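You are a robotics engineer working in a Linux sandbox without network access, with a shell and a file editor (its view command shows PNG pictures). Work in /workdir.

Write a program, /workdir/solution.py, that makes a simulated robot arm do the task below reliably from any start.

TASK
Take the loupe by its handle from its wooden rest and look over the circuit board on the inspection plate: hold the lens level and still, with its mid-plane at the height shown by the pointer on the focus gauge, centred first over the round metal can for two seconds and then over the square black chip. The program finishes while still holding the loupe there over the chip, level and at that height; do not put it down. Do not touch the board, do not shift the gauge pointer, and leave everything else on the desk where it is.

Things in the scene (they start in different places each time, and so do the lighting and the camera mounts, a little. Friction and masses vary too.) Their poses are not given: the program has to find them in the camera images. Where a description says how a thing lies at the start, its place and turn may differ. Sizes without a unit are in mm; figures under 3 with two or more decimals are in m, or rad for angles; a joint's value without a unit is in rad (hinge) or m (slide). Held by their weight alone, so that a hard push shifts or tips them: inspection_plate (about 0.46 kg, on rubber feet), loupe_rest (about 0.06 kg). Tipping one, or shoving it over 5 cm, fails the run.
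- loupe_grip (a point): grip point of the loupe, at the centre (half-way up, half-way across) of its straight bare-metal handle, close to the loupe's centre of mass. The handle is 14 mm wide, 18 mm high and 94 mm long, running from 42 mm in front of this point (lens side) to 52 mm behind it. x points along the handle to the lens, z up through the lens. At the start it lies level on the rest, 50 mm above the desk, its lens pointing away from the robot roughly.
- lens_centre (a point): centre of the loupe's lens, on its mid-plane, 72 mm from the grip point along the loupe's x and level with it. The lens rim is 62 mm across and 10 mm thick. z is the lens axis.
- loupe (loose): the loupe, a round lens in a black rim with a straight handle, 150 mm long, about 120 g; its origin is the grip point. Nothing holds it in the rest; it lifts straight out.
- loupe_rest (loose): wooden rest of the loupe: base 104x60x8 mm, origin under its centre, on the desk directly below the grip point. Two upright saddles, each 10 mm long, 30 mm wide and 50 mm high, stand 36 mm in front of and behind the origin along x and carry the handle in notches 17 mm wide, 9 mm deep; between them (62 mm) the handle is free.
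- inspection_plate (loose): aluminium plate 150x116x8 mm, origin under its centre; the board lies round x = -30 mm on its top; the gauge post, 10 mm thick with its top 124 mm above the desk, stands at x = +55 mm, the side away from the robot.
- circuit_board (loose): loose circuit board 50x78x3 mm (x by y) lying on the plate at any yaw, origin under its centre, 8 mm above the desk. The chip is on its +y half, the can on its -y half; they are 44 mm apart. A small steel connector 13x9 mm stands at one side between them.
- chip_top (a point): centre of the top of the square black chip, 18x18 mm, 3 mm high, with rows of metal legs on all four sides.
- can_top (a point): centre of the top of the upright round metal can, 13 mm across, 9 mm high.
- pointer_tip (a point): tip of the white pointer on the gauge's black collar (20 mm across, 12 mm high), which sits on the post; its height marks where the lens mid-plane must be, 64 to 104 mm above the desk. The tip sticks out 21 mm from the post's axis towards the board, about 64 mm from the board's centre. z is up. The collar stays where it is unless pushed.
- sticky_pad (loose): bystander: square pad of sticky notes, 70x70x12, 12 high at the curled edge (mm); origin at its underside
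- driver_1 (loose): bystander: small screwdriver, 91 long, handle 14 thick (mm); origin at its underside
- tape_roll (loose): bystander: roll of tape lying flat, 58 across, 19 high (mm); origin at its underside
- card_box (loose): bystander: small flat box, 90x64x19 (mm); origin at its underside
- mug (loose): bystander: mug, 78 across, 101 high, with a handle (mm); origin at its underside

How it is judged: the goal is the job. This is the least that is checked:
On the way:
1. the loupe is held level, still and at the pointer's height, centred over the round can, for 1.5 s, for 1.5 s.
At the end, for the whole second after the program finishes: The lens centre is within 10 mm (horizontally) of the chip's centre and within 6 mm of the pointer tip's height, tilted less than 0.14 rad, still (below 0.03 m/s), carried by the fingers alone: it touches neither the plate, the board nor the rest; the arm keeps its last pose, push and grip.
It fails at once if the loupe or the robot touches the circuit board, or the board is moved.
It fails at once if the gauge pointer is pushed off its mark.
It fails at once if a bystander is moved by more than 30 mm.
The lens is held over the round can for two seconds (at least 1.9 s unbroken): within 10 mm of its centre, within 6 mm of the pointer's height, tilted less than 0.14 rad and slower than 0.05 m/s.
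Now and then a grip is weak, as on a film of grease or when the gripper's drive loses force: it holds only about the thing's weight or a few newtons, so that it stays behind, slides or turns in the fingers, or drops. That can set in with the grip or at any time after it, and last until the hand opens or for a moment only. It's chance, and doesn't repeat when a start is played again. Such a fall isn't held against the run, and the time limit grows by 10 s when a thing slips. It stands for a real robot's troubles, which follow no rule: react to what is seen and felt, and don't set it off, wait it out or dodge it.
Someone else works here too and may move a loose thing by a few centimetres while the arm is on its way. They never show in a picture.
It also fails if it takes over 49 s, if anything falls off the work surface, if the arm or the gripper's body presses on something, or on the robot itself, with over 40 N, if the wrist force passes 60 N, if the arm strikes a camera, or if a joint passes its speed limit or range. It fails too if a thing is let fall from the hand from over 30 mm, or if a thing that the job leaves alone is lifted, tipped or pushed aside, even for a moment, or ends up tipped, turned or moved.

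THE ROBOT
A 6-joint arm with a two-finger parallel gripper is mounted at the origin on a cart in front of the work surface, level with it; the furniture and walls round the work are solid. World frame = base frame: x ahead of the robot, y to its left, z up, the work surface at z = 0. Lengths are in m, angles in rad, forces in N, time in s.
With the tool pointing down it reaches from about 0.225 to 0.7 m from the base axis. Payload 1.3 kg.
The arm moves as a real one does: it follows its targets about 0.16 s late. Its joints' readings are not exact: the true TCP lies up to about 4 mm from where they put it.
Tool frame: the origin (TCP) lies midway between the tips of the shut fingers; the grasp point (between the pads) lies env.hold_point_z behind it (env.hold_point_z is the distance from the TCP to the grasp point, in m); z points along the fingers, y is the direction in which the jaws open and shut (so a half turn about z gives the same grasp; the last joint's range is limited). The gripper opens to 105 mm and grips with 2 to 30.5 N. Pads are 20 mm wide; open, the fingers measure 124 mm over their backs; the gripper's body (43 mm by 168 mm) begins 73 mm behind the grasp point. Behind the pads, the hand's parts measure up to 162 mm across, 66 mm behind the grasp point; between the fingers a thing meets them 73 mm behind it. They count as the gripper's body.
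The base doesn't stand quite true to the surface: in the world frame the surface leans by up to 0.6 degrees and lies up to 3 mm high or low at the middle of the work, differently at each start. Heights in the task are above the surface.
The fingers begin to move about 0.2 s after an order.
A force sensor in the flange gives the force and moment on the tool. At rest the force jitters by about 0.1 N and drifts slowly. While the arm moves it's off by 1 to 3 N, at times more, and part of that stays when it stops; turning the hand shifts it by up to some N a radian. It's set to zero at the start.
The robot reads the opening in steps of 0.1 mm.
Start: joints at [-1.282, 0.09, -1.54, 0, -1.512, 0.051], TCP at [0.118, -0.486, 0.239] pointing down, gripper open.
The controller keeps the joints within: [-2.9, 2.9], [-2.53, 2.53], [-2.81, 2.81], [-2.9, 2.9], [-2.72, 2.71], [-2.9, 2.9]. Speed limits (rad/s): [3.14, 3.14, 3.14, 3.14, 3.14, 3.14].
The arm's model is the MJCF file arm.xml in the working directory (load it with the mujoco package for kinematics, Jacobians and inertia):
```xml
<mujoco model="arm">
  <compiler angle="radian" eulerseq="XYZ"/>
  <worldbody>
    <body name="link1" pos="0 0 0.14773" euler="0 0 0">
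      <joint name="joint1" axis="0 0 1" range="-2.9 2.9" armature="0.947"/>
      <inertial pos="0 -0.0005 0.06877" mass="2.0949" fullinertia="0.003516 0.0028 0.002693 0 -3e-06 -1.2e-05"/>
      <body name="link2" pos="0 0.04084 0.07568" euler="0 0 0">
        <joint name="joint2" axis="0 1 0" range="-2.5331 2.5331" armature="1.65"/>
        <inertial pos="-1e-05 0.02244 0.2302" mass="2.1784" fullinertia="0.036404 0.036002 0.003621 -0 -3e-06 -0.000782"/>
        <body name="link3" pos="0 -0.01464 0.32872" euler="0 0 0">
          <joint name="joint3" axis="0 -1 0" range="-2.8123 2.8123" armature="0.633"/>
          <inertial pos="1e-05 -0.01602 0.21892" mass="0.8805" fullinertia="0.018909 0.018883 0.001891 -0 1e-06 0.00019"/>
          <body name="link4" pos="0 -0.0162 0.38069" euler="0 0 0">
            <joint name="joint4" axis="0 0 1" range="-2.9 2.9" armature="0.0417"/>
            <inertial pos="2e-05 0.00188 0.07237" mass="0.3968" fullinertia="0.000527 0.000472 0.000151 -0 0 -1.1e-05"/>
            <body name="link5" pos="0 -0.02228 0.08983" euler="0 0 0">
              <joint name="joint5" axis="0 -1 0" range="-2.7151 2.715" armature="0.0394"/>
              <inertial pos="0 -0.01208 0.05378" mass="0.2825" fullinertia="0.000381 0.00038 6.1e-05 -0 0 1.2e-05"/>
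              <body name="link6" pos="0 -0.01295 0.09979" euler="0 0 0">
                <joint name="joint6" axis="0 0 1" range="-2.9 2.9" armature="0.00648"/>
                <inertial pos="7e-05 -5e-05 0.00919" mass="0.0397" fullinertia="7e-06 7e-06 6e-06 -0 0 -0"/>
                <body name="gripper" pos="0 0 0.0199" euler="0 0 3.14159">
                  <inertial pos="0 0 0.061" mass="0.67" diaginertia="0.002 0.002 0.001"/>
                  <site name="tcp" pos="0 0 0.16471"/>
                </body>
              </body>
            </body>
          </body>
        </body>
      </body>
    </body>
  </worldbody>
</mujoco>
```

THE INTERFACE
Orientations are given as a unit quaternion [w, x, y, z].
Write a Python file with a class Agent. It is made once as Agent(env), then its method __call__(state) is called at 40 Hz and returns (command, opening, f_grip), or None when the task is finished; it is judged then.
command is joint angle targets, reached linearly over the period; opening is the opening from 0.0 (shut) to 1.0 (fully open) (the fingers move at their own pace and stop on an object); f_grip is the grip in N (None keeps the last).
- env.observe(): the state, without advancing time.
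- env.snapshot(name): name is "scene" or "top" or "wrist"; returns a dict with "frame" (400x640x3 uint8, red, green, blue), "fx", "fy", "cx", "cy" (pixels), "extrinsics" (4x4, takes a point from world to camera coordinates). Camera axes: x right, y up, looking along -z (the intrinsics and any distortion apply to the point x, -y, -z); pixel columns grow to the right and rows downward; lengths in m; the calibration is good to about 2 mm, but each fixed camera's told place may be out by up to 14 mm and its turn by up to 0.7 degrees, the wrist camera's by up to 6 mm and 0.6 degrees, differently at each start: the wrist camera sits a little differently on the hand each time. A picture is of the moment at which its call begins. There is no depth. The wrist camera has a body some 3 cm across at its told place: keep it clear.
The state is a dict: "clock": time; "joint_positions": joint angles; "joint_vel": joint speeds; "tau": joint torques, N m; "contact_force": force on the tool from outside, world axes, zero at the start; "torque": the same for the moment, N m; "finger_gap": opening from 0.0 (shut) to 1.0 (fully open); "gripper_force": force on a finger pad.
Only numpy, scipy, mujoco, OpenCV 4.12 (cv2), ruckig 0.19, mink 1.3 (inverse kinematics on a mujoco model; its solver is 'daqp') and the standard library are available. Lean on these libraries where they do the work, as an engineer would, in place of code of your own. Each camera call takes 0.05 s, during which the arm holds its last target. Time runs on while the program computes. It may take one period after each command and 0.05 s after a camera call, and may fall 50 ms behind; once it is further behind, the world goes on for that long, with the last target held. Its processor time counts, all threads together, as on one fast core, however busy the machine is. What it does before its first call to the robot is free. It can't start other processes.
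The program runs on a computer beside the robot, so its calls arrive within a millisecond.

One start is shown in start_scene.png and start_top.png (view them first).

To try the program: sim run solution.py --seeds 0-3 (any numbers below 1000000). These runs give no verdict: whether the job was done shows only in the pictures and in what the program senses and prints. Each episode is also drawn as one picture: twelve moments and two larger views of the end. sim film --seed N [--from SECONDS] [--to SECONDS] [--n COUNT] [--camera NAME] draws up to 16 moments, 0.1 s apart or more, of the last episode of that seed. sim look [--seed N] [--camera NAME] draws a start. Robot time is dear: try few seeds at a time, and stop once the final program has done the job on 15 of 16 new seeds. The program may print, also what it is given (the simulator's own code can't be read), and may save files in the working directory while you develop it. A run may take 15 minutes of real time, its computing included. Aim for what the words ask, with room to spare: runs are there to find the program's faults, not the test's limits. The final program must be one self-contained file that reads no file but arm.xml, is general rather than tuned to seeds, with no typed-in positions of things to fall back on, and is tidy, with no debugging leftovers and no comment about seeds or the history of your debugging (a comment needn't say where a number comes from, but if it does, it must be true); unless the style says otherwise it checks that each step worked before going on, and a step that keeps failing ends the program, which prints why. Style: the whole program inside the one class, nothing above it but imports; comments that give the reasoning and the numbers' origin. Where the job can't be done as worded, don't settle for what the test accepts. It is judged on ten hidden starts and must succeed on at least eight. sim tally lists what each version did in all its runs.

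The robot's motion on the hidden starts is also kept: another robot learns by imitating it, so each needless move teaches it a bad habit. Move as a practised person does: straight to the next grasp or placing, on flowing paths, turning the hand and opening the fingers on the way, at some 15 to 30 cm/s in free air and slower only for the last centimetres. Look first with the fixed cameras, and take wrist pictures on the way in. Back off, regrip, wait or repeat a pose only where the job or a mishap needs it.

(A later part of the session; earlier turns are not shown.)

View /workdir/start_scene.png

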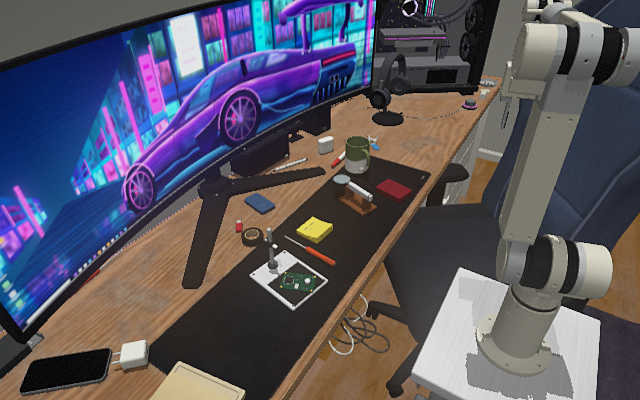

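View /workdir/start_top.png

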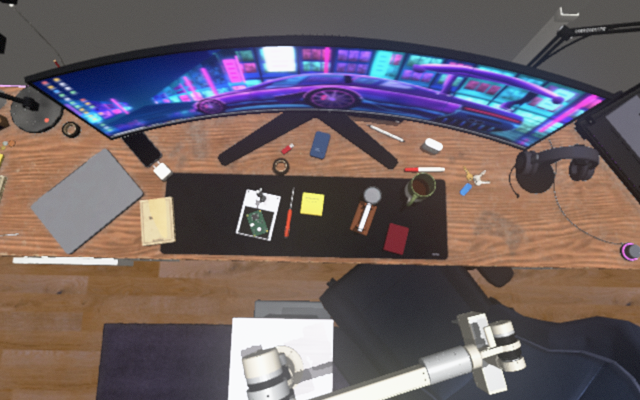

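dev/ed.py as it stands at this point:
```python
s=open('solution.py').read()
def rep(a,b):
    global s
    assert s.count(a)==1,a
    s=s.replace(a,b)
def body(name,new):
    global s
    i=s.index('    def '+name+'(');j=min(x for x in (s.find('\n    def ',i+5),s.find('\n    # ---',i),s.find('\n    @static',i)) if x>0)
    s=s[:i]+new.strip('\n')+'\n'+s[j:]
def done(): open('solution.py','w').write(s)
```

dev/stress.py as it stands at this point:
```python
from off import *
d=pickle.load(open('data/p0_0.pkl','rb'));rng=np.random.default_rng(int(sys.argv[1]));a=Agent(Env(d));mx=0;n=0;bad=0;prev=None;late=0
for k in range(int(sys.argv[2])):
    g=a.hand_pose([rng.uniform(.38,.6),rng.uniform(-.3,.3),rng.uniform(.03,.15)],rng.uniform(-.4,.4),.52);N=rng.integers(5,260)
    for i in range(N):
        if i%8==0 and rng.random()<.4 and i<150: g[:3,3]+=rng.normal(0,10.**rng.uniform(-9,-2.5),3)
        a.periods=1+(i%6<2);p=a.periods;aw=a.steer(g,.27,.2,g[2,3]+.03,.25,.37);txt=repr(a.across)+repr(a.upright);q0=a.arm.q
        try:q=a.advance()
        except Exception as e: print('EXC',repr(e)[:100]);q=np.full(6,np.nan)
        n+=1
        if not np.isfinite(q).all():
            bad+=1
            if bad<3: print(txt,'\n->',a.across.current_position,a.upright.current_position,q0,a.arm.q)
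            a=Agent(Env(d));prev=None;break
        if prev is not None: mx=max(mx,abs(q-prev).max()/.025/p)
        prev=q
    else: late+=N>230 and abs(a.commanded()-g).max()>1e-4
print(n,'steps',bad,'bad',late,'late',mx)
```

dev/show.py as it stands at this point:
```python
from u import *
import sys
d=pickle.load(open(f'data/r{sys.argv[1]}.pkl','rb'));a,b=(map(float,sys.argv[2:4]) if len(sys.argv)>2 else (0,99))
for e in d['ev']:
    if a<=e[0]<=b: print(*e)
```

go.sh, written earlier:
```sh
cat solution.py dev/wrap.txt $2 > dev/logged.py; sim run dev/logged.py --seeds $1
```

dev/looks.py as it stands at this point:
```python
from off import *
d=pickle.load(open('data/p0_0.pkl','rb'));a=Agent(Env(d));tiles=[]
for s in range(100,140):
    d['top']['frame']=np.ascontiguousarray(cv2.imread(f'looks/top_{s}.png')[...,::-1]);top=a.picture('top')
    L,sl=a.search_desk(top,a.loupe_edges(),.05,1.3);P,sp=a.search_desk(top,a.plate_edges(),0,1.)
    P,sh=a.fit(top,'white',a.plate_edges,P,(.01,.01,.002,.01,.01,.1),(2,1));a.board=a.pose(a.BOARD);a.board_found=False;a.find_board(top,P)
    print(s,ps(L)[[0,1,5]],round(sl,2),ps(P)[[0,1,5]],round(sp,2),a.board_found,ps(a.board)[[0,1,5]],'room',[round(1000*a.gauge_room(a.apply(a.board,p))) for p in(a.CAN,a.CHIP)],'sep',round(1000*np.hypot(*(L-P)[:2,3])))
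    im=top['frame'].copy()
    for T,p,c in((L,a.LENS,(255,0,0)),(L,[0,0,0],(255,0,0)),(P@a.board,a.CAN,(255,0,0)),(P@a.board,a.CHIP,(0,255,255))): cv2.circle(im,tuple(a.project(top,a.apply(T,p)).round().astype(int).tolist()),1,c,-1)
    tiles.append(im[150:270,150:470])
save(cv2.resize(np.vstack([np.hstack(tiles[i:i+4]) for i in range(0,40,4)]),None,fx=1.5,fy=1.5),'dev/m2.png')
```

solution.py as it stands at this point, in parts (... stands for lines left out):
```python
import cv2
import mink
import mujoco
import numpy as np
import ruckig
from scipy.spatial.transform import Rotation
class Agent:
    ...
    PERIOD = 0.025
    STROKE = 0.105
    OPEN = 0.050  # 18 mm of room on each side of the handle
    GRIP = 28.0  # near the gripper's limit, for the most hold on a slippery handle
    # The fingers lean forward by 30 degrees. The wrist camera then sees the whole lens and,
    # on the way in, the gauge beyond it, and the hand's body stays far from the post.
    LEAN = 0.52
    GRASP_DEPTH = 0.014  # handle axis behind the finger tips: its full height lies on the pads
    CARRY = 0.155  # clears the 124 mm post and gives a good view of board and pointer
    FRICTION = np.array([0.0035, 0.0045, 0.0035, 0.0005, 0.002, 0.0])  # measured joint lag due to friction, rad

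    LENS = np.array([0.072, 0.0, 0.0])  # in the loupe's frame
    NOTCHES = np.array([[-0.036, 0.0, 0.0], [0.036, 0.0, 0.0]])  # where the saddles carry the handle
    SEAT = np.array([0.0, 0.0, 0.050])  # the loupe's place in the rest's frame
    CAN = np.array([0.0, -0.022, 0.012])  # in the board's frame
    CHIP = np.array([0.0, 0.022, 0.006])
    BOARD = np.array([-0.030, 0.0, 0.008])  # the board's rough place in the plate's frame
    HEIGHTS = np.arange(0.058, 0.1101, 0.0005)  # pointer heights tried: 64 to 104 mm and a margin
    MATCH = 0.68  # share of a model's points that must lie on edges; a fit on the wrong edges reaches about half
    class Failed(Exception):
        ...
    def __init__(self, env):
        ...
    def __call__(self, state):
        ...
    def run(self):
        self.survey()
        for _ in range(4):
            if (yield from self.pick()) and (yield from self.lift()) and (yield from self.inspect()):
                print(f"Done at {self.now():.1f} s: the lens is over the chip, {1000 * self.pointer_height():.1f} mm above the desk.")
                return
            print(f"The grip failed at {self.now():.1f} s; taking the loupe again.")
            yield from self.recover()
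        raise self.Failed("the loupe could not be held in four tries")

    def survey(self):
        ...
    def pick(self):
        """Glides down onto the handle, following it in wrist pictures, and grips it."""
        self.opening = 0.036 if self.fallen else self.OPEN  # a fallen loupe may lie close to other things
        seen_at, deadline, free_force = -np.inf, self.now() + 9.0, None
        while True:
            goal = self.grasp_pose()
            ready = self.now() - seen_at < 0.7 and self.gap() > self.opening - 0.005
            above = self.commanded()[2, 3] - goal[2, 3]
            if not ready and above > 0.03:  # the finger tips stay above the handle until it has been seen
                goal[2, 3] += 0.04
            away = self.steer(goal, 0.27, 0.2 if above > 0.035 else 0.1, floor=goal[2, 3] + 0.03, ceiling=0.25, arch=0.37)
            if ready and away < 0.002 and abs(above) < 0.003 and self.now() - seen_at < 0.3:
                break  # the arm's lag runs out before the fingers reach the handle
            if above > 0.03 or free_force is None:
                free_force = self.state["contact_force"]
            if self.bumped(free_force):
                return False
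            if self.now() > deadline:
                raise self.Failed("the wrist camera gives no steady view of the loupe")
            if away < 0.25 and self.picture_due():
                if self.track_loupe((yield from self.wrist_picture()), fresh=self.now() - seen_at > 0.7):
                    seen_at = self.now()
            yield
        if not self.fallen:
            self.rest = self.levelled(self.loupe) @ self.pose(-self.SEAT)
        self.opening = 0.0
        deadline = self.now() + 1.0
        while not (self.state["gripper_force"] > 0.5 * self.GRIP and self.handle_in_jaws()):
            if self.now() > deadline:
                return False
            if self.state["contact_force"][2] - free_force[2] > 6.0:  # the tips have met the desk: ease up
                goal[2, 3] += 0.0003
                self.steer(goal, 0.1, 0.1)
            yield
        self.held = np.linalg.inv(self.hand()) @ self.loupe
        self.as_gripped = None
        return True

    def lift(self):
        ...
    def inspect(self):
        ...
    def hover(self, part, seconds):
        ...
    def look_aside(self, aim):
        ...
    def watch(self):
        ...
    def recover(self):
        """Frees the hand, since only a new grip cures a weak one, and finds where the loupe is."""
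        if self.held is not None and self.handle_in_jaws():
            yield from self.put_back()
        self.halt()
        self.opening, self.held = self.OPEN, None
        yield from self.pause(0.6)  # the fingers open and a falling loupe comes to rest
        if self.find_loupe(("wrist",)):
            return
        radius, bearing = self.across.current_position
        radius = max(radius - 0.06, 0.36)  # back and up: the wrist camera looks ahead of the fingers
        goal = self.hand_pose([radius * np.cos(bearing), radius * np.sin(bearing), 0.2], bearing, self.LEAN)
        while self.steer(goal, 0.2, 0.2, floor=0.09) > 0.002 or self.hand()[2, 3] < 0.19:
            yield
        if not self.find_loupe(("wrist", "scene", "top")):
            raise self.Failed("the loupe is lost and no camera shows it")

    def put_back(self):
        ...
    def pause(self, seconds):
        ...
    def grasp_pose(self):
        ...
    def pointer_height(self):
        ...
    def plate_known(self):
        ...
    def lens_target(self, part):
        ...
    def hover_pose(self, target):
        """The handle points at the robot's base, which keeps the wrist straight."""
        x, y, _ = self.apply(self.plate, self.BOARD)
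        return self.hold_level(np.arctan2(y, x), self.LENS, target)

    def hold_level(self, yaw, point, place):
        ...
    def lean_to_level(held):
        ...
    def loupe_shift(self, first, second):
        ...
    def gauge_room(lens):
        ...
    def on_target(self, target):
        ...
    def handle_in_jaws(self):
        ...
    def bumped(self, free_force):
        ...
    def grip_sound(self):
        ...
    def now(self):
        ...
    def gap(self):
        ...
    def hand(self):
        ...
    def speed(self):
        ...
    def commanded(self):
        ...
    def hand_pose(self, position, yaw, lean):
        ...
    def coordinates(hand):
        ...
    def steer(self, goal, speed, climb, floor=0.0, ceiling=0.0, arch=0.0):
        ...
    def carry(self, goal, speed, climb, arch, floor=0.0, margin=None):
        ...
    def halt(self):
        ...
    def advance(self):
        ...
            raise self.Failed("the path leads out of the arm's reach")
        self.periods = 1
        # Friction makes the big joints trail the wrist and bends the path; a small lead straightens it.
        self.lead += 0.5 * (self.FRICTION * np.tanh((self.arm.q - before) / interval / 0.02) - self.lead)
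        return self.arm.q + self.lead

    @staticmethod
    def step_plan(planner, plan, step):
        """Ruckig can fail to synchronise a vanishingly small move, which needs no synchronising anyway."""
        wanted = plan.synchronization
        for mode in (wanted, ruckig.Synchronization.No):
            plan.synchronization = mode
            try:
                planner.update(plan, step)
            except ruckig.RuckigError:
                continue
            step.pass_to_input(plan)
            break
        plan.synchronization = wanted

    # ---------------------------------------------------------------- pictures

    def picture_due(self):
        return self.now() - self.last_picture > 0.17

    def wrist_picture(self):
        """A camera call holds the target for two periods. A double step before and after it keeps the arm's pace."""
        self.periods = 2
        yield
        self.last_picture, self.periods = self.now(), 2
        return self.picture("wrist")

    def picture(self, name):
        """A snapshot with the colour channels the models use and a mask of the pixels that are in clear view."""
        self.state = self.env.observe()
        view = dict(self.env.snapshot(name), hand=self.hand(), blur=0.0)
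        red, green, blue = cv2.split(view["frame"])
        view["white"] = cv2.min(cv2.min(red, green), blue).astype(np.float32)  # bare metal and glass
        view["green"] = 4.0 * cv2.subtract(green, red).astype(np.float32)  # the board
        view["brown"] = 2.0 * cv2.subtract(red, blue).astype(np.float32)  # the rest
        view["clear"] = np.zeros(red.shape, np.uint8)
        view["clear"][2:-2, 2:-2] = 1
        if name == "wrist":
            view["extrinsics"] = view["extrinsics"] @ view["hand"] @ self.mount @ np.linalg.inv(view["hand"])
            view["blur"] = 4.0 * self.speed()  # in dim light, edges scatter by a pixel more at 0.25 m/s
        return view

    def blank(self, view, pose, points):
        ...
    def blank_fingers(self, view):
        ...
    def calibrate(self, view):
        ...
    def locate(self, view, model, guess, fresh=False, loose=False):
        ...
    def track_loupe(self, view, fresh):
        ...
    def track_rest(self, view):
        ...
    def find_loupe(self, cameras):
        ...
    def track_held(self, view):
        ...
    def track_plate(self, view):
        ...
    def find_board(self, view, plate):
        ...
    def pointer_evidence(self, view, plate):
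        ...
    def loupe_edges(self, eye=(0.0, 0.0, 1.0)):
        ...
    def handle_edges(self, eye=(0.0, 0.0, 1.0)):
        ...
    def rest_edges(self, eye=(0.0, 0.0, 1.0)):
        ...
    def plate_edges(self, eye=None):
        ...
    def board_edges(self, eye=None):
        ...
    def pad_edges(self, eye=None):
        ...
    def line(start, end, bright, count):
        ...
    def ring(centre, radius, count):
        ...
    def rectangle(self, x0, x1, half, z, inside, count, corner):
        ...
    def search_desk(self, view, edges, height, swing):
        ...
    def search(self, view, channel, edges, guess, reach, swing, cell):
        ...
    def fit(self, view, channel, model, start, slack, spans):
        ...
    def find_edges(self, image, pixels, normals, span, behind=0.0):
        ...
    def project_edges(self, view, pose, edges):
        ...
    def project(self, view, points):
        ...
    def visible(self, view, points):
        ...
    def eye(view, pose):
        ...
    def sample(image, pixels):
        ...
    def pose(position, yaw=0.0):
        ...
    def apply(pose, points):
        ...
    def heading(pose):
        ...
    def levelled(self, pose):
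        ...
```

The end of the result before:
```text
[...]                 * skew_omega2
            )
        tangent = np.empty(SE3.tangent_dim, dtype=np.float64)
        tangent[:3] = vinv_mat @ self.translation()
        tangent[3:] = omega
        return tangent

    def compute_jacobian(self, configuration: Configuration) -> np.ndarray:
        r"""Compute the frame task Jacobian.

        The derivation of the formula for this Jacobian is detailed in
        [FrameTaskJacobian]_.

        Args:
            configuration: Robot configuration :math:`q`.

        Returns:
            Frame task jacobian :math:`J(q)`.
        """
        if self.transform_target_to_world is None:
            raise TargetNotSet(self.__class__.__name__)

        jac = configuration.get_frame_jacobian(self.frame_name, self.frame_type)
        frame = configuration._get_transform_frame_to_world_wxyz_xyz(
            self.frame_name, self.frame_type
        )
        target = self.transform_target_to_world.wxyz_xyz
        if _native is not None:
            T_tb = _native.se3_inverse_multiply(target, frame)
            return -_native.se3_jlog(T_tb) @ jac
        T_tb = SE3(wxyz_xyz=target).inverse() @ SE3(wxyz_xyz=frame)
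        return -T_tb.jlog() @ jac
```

```bash
cd /workdir; cat > dev/e8.py <<'E'
from ed import *
body('step_plan','''
    def step_plan(planner, plan, step):
        """One period of a plan. Ruckig can throw or return NaN when it synchronises a vanishingly small move,
        so such a move counts as done, and any other step that fails is tried again unsynchronised."""
        left = np.subtract(plan.target_position, plan.current_position)
        if np.abs(left).max() < 1e-6 and np.abs(plan.current_velocity).max() < 1e-4:
            plan.current_velocity = plan.current_acceleration = np.zeros(len(left))
            return
        wanted = plan.synchronization
        for mode in (wanted, ruckig.Synchronization.No):
            plan.synchronization = mode
            try:
                planner.update(plan, step)
            except ruckig.RuckigError:
                continue
            if np.isfinite([step.new_position, step.new_velocity, step.new_acceleration]).all():
                step.pass_to_input(plan)
                break
        plan.synchronization = wanted
''')
rep('''        self.opening, self.held = self.OPEN, None
''','''        self.opening, self.held = self.OPEN, None
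''')
rep('''            print(f"The grip failed at {self.now():.1f} s; taking the loupe again.")
            yield from self.recover()
''','''            print(f"The grip failed at {self.now():.1f} s.")
            yield from self.recover()
''')
done()
E
python dev/e8.py; (for s in 1 2 3 4; do python dev/stress.py $s 1500 > dev/st$s.txt 2>&1 & done; wait); cat dev/st?.txt; sh dev/go.sh 138 dev/injF.txt; python dev/show.py 23 6.5 11|grep -e held -e recov
```

```text
198409 steps 0 bad 0 late 1.9776860309115896
197692 steps 0 bad 0 late 1.8952013073748015
192641 steps 0 bad 0 late 1.7756400650348914
199310 steps 0 bad 0 late 1.9497055833407473
seed 138: ran (13.32 s, 0.8 s of it while the program computed)
  peaks (forces smoothed over 0.04 s; joint_speed as a share of its limit): {'wrist_N': 1.98, 'joint_speed': 0.52}
  printed:
    Done at 11.5 s: the lens is over the chip, 100.5 mm above the desk.
    log 23 can True h 100.5 [(100.5, 0.44), (100.5, 0.42), (100.5, 0.28), (100.0, 0.2), (101.0, 0.25)] board True searches [0.1, 0.1, 1.98, 5.3]
    force range [ 2. 28. 28.] slips 0 board [-32.4, -1.8, 8.1, 0.0, 0.0, -839.4]
    held first/last [0.8, 0.2, 0.2] -0.511 13.8 28.0 | [0.8, 0.1, 0.3] -0.513 13.8 28.0 err [ 0.2 -0.1  1.1]
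seed 138 drawn, picture: /workdir/pics/film_25_138.png
1 run
6.5 held True [0.8, 0.1, 0.2] -0.511 13.8 28.0
6.7 held True [0.8, 0.0, 0.3] -0.511 13.8 28.0
6.9 held True [0.7, 0.0, 0.3] -0.511 13.8 28.0
7.1 held True [0.8, 0.1, 0.3] -0.51 13.8 28.0
7.3 held True [0.8, 0.0, 0.3] -0.513 14.0 2.0
7.5 held True [0.8, 0.0, 0.2] -0.513 14.0 2.6
7.7 held True [0.8, -0.0, 0.3] -0.513 13.8 28.0
7.9 held True [0.8, -0.0, 0.3] -0.512 13.8 28.0
8.1 held True [0.8, -0.0, 0.3] -0.513 13.8 28.0
8.3 held True [0.8, -0.0, 0.3] -0.513 13.8 28.0
8.5 held True [0.8, 0.0, 0.3] -0.513 13.8 28.0
8.7 held True [0.8, -0.0, 0.3] -0.513 13.8 28.0
8.9 held True [0.8, 0.0, 0.3] -0.513 13.8 28.0
9.1 held True [0.8, 0.0, 0.3] -0.513 13.8 28.0
9.3 held True [0.8, 0.0, 0.4] -0.513 13.8 28.0
9.5 held True [0.8, 0.0, 0.3] -0.513 13.8 28.0
9.7 held True [0.8, 0.0, 0.3] -0.513 13.8 28.0
9.9 held True [0.8, 0.0, 0.3] -0.513 13.8 28.0
10.1 held True [0.8, 0.0, 0.3] -0.513 13.8 28.0
10.3 held True [0.8, -0.1, 0.2] -0.514 13.8 28.0
10.5 held True [0.8, 0.0, 0.4] -0.512 13.8 28.0
10.7 held True [0.7, 0.1, 0.6] -0.511 13.8 28.0
10.9 held True [0.8, 0.1, 0.3] -0.513 13.8 28.0
```

```bash
cd /workdir; cat > dev/e9.py <<'E'
from ed import *
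rep('''            if self.bumped(free_force):
                return False
            if self.now() > deadline:
                raise self.Failed("the wrist camera gives no steady view of the loupe")
''','''            if self.bumped(free_force) or self.now() > deadline:
                return False
''')
rep('"""Glides down onto the handle, following it in wrist pictures, and grips it."""','"""Glides down onto the handle, following it in wrist pictures, and grips it.\n\n        False if the loupe is not where it was thought to be, the hand meets something or the grip is not firm.\n        """')
rep("-np.inf, self.now() + 9.0, None","-np.inf, self.now() + 7.5, None")
rep('print(f"The grip failed at {self.now():.1f} s.")','print(f"No firm hold on the loupe at {self.now():.1f} s.")')
rep('''        self.survey()
        for _ in range(4):
''','''        self.survey()
        for attempt in range(4):
            if attempt:
                yield from self.recover()
''')
rep('''s.")
            yield from self.recover()
        raise''','''s.")
        raise''')
rep("# in dim light, edges scatter by a pixel more at 0.25 m/s","# pixels of extra tolerance, as dim light blurs a moving picture")
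rep("# measured joint lag due to friction, rad","# rad by which friction holds each joint back, from recorded moves")
rep('''"""The handle points at the robot's base, which keeps the wrist straight."""''','''"""One yaw for can and chip: the handle points towards the robot's base, which keeps the wrist straight."""''')
done()
E
python dev/e9.py; python -m pyflakes solution.py 2>/dev/null; awk 'length>135' solution.py; sim run solution.py --seeds 5000-5007
```

```text
    FRICTION = np.array([0.0035, 0.0045, 0.0035, 0.0005, 0.002, 0.0])  # rad by which friction holds each joint back, from recorded moves
seed 5000: ran (13.45 s, 0.55 s of it while the program computed)
  peaks (forces smoothed over 0.04 s; joint_speed as a share of its limit): {'wrist_N': 1.76, 'joint_speed': 0.51}
  printed:
    Done at 12.1 s: the lens is over the chip, 85.5 mm above the desk.
seed 5001: ran (15.67 s, 0.47 s of it while the program computed)
  peaks (forces smoothed over 0.04 s; joint_speed as a share of its limit): {'wrist_N': 2.3, 'joint_speed': 0.23}
  printed:
    No firm hold on the loupe at 5.9 s.
    Done at 14.3 s: the lens is over the chip, 71.5 mm above the desk.
seed 5002: ran (11.91 s, 0.51 s of it while the program computed)
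  peaks (forces smoothed over 0.04 s; joint_speed as a share of its limit): {'wrist_N': 2.05, 'joint_speed': 0.35}
  printed:
    Done at 10.6 s: the lens is over the chip, 80.0 mm above the desk.
seed 5003: ran (12.1 s, 0.47 s of it while the program computed)
  peaks (forces smoothed over 0.04 s; joint_speed as a share of its limit): {'wrist_N': 1.81, 'joint_speed': 0.47}
  printed:
    Done at 10.8 s: the lens is over the chip, 71.0 mm above the desk.
seed 5004: ran (13.2 s, 0.47 s of it while the program computed)
  peaks (forces smoothed over 0.04 s; joint_speed as a share of its limit): {'wrist_N': 1.71, 'joint_speed': 0.19}
  printed:
    Done at 11.8 s: the lens is over the chip, 75.0 mm above the desk.
seed 5005: ran (13.73 s, 0.46 s of it while the program computed)
  peaks (forces smoothed over 0.04 s; joint_speed as a share of its limit): {'wrist_N': 1.8, 'joint_speed': 0.42}
  printed:
    Done at 12.4 s: the lens is over the chip, 103.5 mm above the desk.
seed 5006: ran (11.98 s, 0.46 s of it while the program computed)
  peaks (forces smoothed over 0.04 s; joint_speed as a share of its limit): {'wrist_N': 1.61, 'joint_speed': 0.36}
  printed:
    Done at 10.6 s: the lens is over the chip, 92.5 mm above the desk.
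seed 5007: ran (15.34 s, 0.44 s of it while the program computed)
  peaks (forces smoothed over 0.04 s; joint_speed as a share of its limit): {'wrist_N': 2.02, 'joint_speed': 0.48}
  printed:
    No firm hold on the loupe at 5.8 s.
    Done at 14.0 s: the lens is over the chip, 73.0 mm above the desk.
seed 5000 drawn, picture: /workdir/pics/film_33_5000.png
seed 5001 drawn, picture: /workdir/pics/film_33_5001.png
seed 5002 drawn, picture: /workdir/pics/film_33_5002.png
seed 5003 drawn, picture: /workdir/pics/film_33_5003.png
seed 5004 drawn, picture: /workdir/pics/film_33_5004.png
seed 5005 drawn, picture: /workdir/pics/film_33_5005.png
seed 5006 drawn, picture: /workdir/pics/film_33_5006.png
seed 5007 drawn, picture: /workdir/pics/film_33_5007.png
8 run
```

```bash
cd /workdir; sim film --seed 5001 --from 5.2 --to 8.2 --n 16 --camera wrist; sim film --seed 5007 --from 5.1 --to 8.1 --n 16 --camera wrist; sim tally | tail -2; cat > dev/ends.py <<'E'
import cv2,sys,glob,numpy as np
T=[]
for s in sys.argv[1:]:
    im=cv2.imread(sorted(glob.glob(f'pics/film_*_{s}.png'))[-1]);w=im[675:,120:480];t=cv2.resize(im[675+150:675+300,750:1050],(900,450),interpolation=cv2.INTER_CUBIC)
    x=np.hstack([w[:450],t[:w.shape[0]]]);cv2.putText(x,s,(5,50),0,.9,(0,255,255),2);T.append(x)
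cv2.imwrite('dev/m.png',cv2.resize(np.vstack([np.hstack(T[i:i+2]) for i in range(0,len(T),2)]),None,fx=.78,fy=.78,interpolation=cv2.INTER_AREA))
E
python dev/ends.py $(seq 5000 5007); python -c "
import cv2,glob,numpy as np
cv2.imwrite('dev/m2.png',np.vstack([cv2.imread(sorted(glob.glob(f'pics/part_*_{s}.png'))[-1]) for s in (5001,5007)]))"
```

View /workdir/dev/m.png

View /workdir/dev/m2.png

```text
picture: /workdir/pics/part_2_5001.png
picture: /workdir/pics/part_3_5007.png
version 15, dev/logged.py: 1 runs, on seeds 138; peak wrist force 2 N, highest fall 0 mm, largest shift of a thing to be left alone 0 mm
version 16, solution.py as it stands: 8 runs, on seeds 5000-5007; peak wrist force 2 N, highest fall 0 mm, largest shift of a thing to be left alone 0 mm
```

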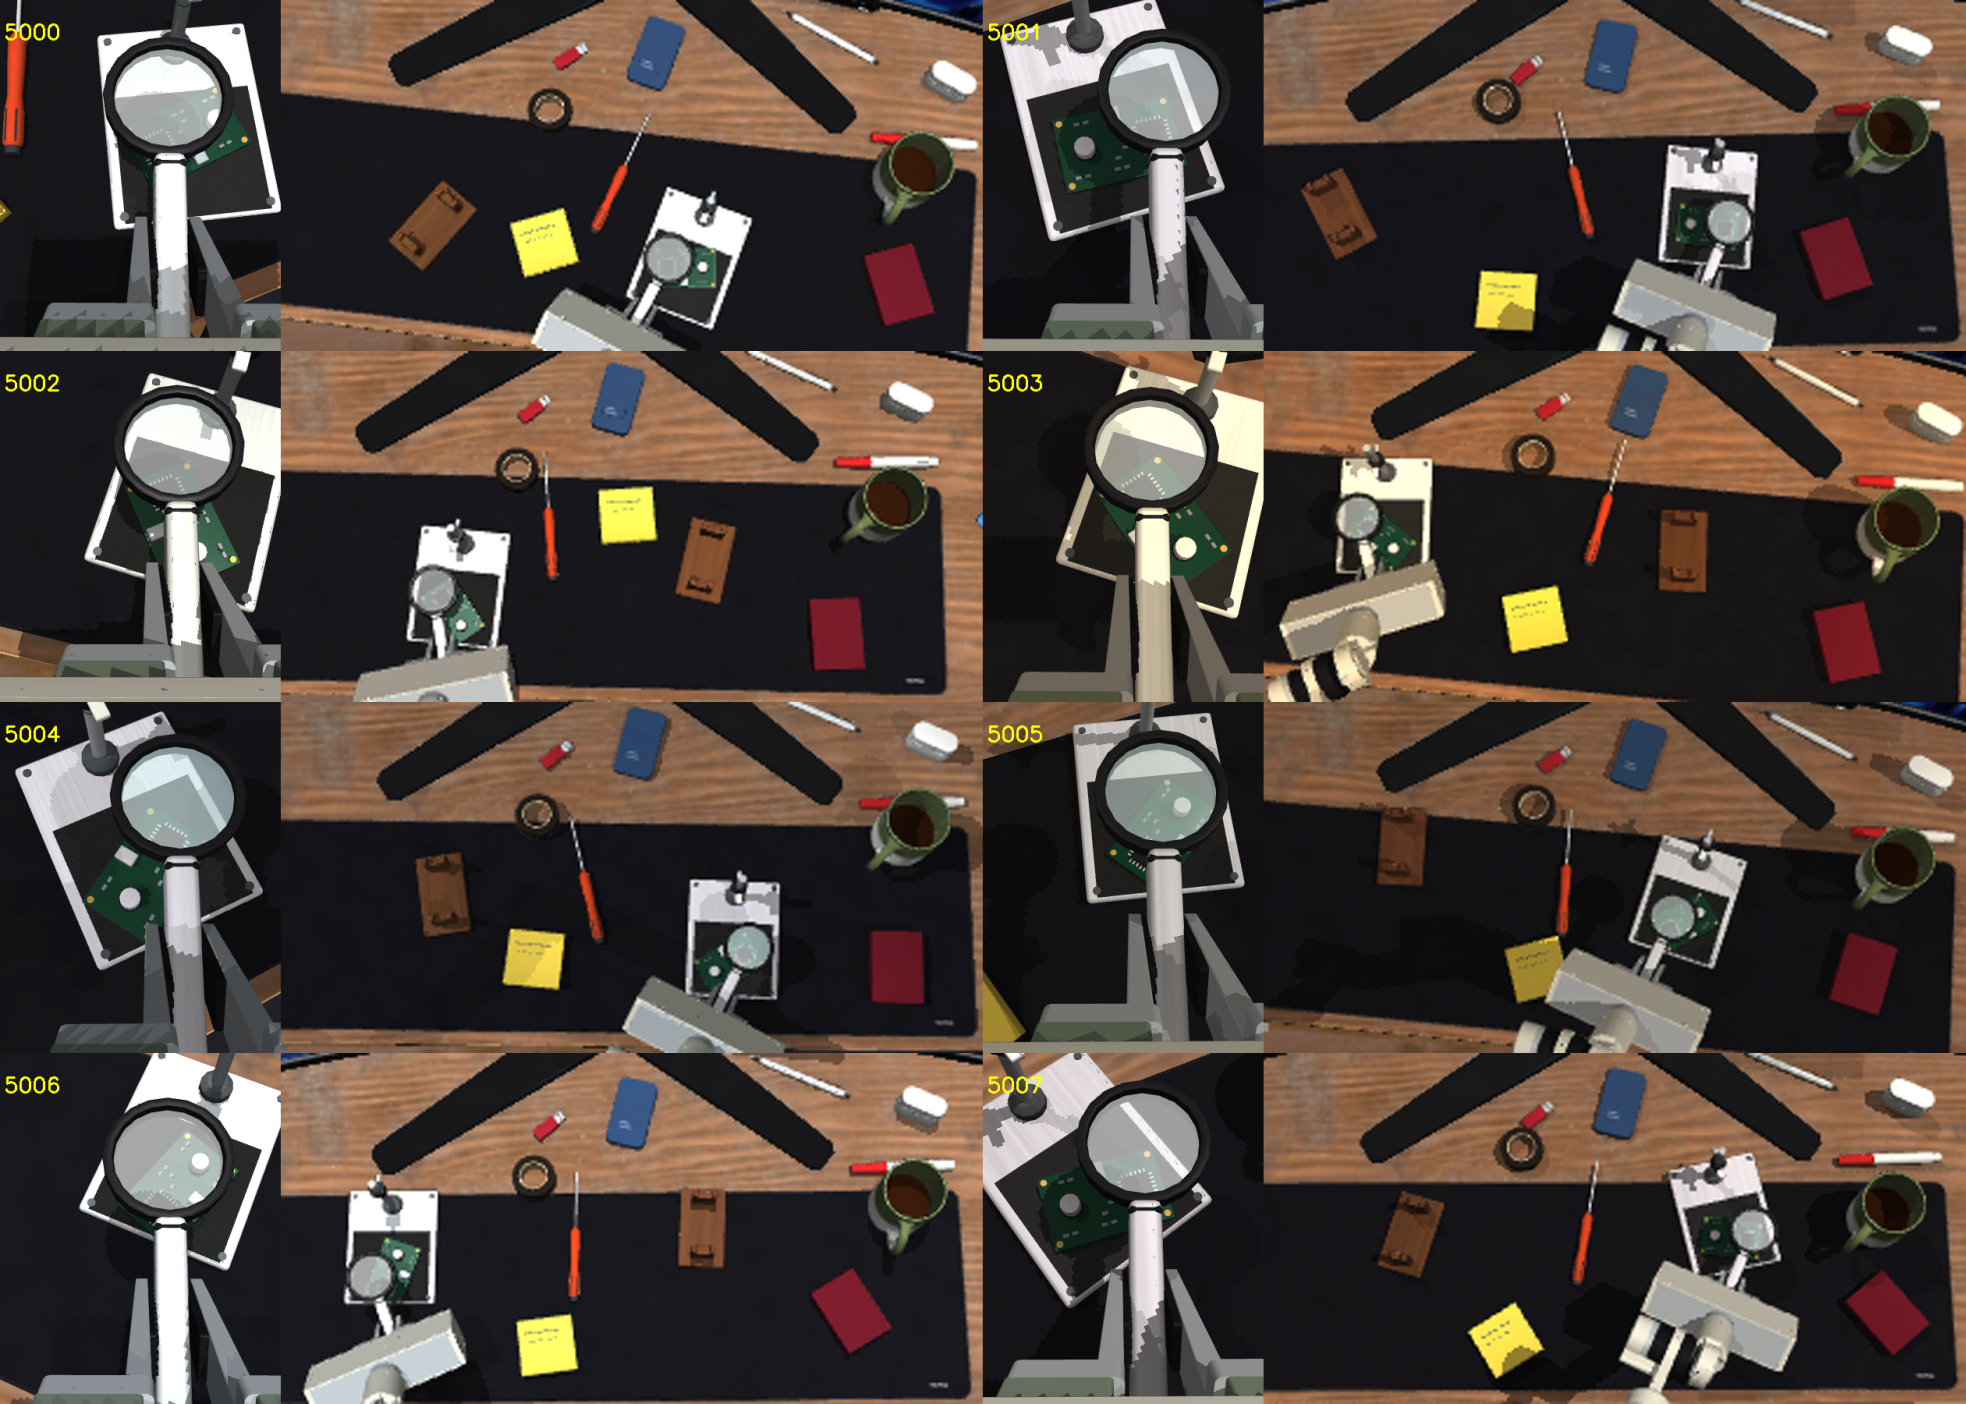

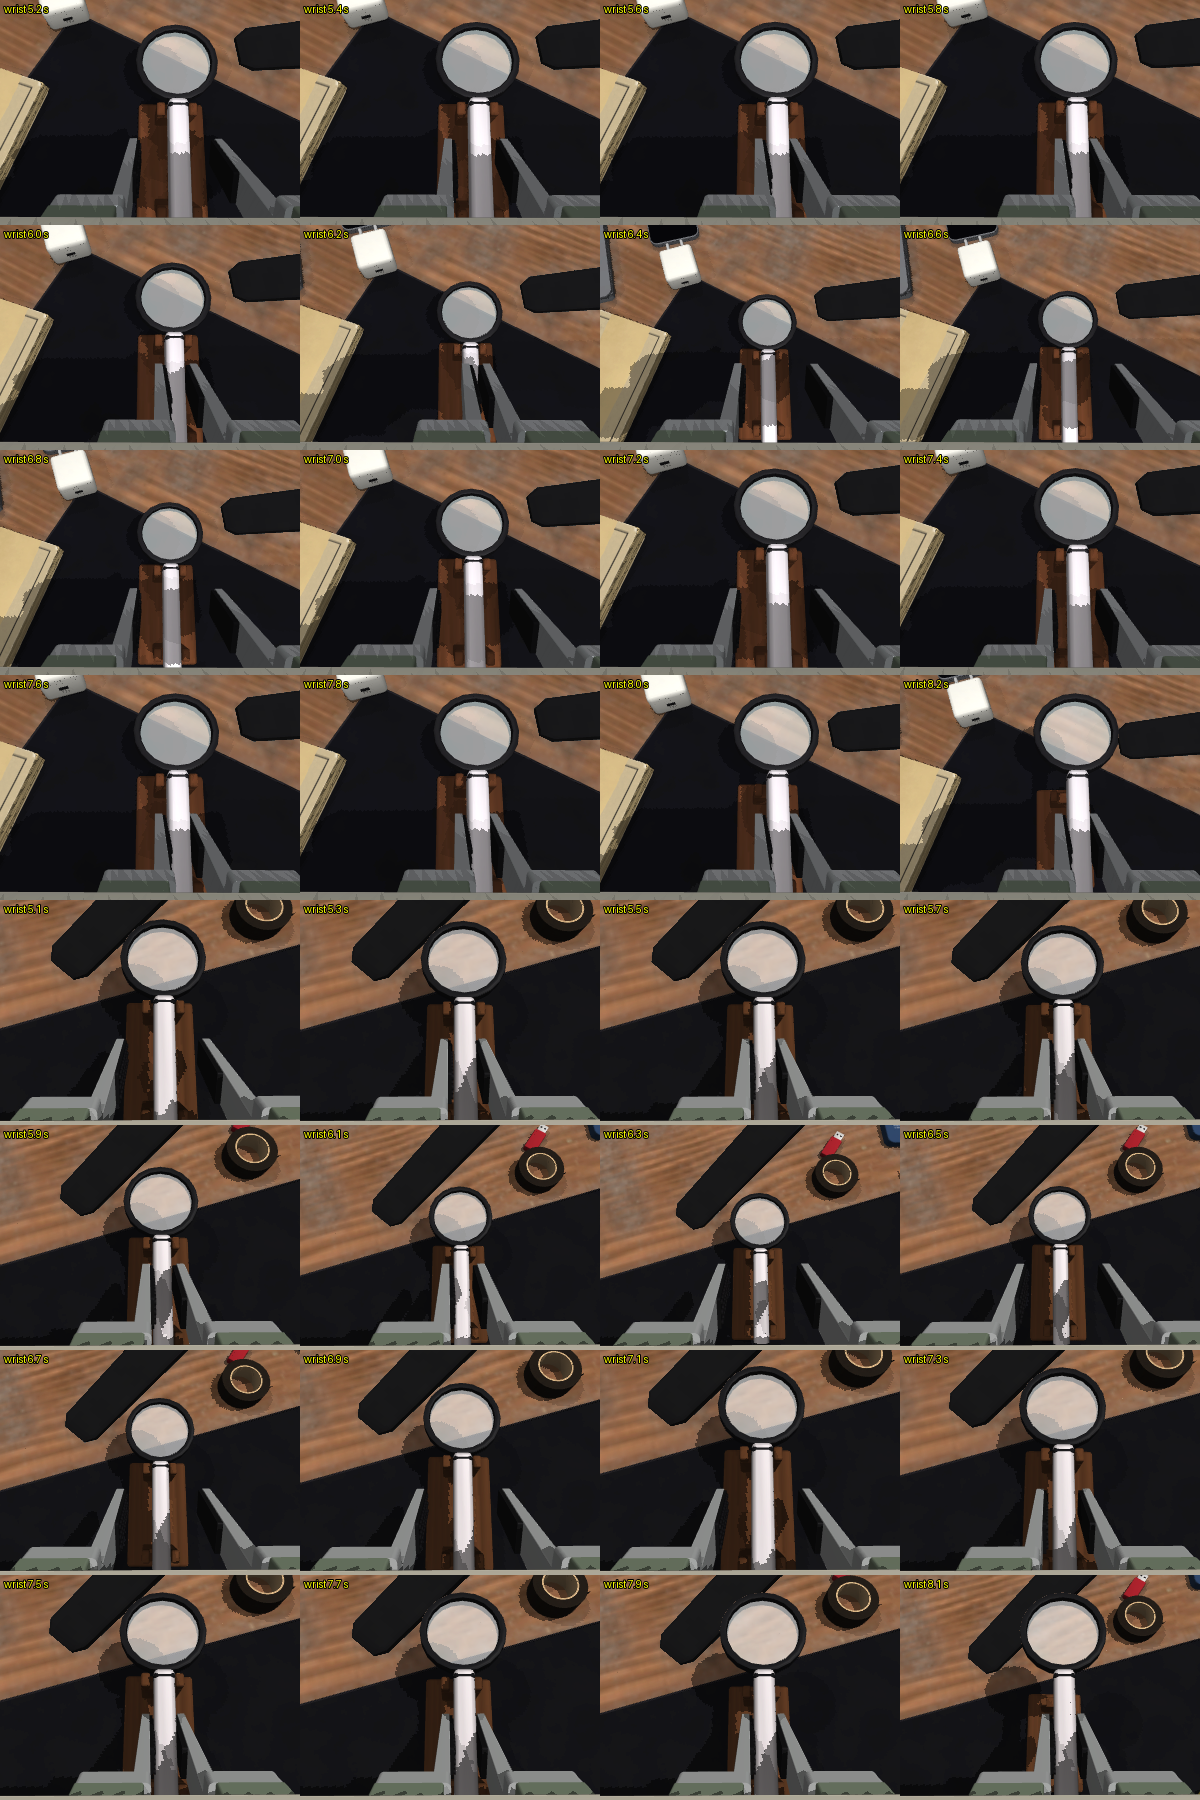

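```bash
cd /workdir; sim run solution.py --seeds 5008-5015 | grep -v drawn; sim tally | tail -1; python dev/ends.py $(seq 5008 5015)
```

View /workdir/dev/m.png

```text
seed 5008: ran (12.14 s, 0.47 s of it while the program computed)
  peaks (forces smoothed over 0.04 s; joint_speed as a share of its limit): {'wrist_N': 2.15, 'joint_speed': 0.49}
  printed:
    Done at 10.8 s: the lens is over the chip, 81.5 mm above the desk.
seed 5009: ran (13.46 s, 0.46 s of it while the program computed)
  peaks (forces smoothed over 0.04 s; joint_speed as a share of its limit): {'wrist_N': 1.99, 'joint_speed': 0.44}
  printed:
    Done at 12.1 s: the lens is over the chip, 77.5 mm above the desk.
seed 5010: ran (12.16 s, 0.46 s of it while the program computed)
  peaks (forces smoothed over 0.04 s; joint_speed as a share of its limit): {'wrist_N': 1.71, 'joint_speed': 0.36}
  printed:
    Done at 10.8 s: the lens is over the chip, 71.0 mm above the desk.
seed 5011: ran (13.74 s, 0.47 s of it while the program computed)
  peaks (forces smoothed over 0.04 s; joint_speed as a share of its limit): {'wrist_N': 2.11, 'joint_speed': 0.23}
  printed:
    Done at 12.4 s: the lens is over the chip, 84.0 mm above the desk.
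seed 5012: ran (12.16 s, 0.46 s of it while the program computed)
  peaks (forces smoothed over 0.04 s; joint_speed as a share of its limit): {'wrist_N': 1.56, 'joint_speed': 0.34}
  printed:
    Done at 10.8 s: the lens is over the chip, 77.5 mm above the desk.
seed 5013: ran (12.47 s, 0.47 s of it while the program computed)
  peaks (forces smoothed over 0.04 s; joint_speed as a share of its limit): {'wrist_N': 1.7, 'joint_speed': 0.19}
  printed:
    Done at 11.1 s: the lens is over the chip, 104.5 mm above the desk.
seed 5014: ran (12.17 s, 0.44 s of it while the program computed)
  peaks (forces smoothed over 0.04 s; joint_speed as a share of its limit): {'wrist_N': 1.76, 'joint_speed': 0.47}
  printed:
    Done at 10.8 s: the lens is over the chip, 70.5 mm above the desk.
seed 5015: ran (13.92 s, 0.42 s of it while the program computed)
  peaks (forces smoothed over 0.04 s; joint_speed as a share of its limit): {'wrist_N': 1.85, 'joint_speed': 0.44}
  printed:
    Done at 12.6 s: the lens is over the chip, 82.0 mm above the desk.
8 run
version 16, solution.py as it stands: 16 runs, on seeds 5000-5015; peak wrist force 2 N, highest fall 0 mm, largest shift of a thing to be left alone 0 mm
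```

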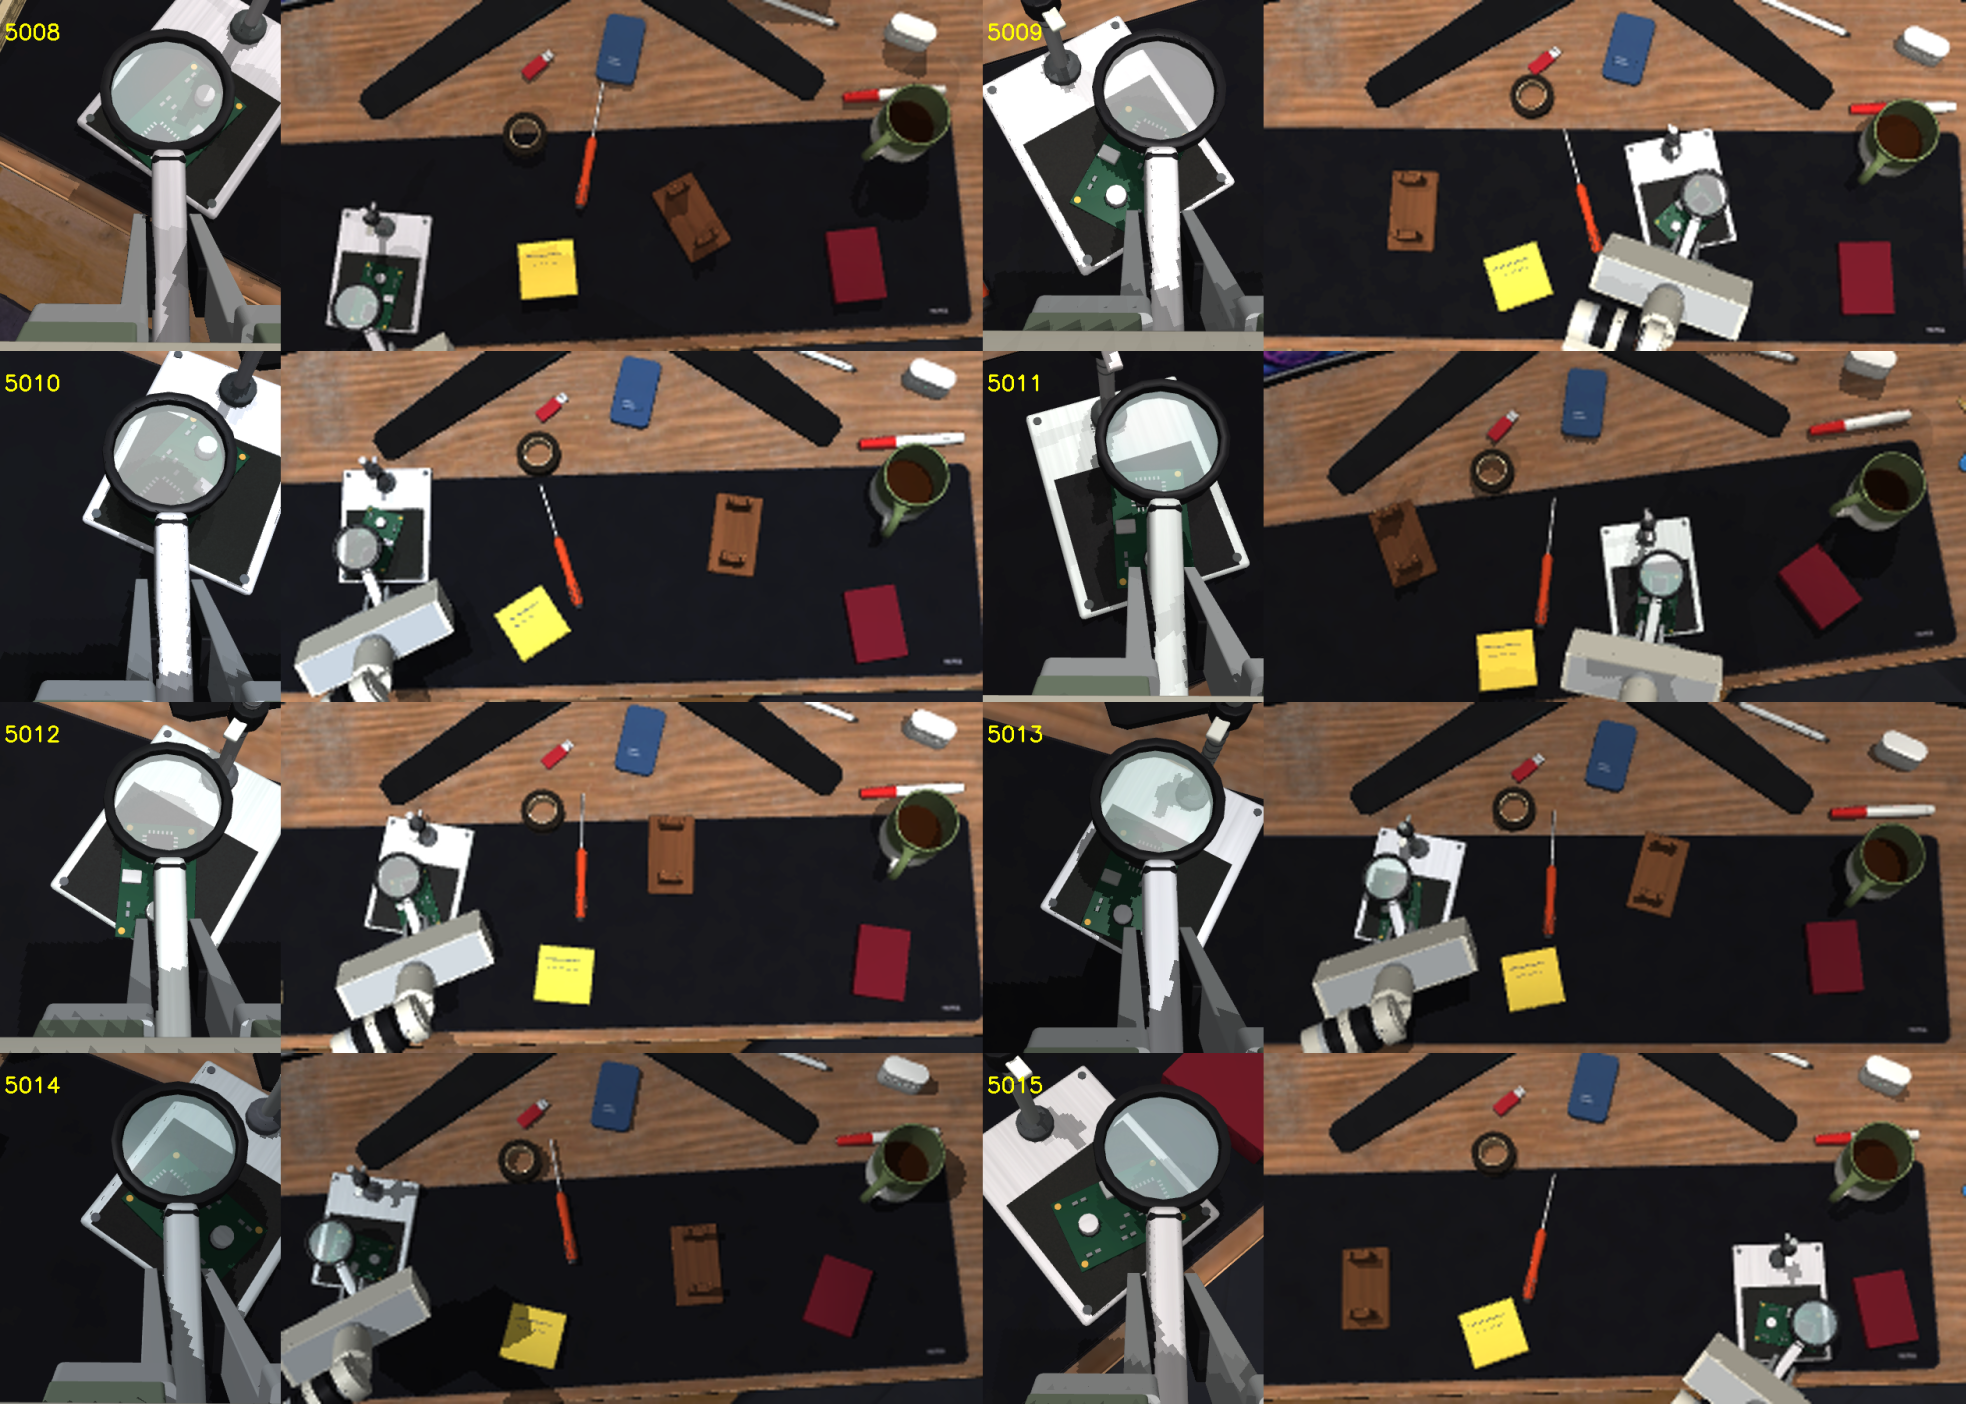

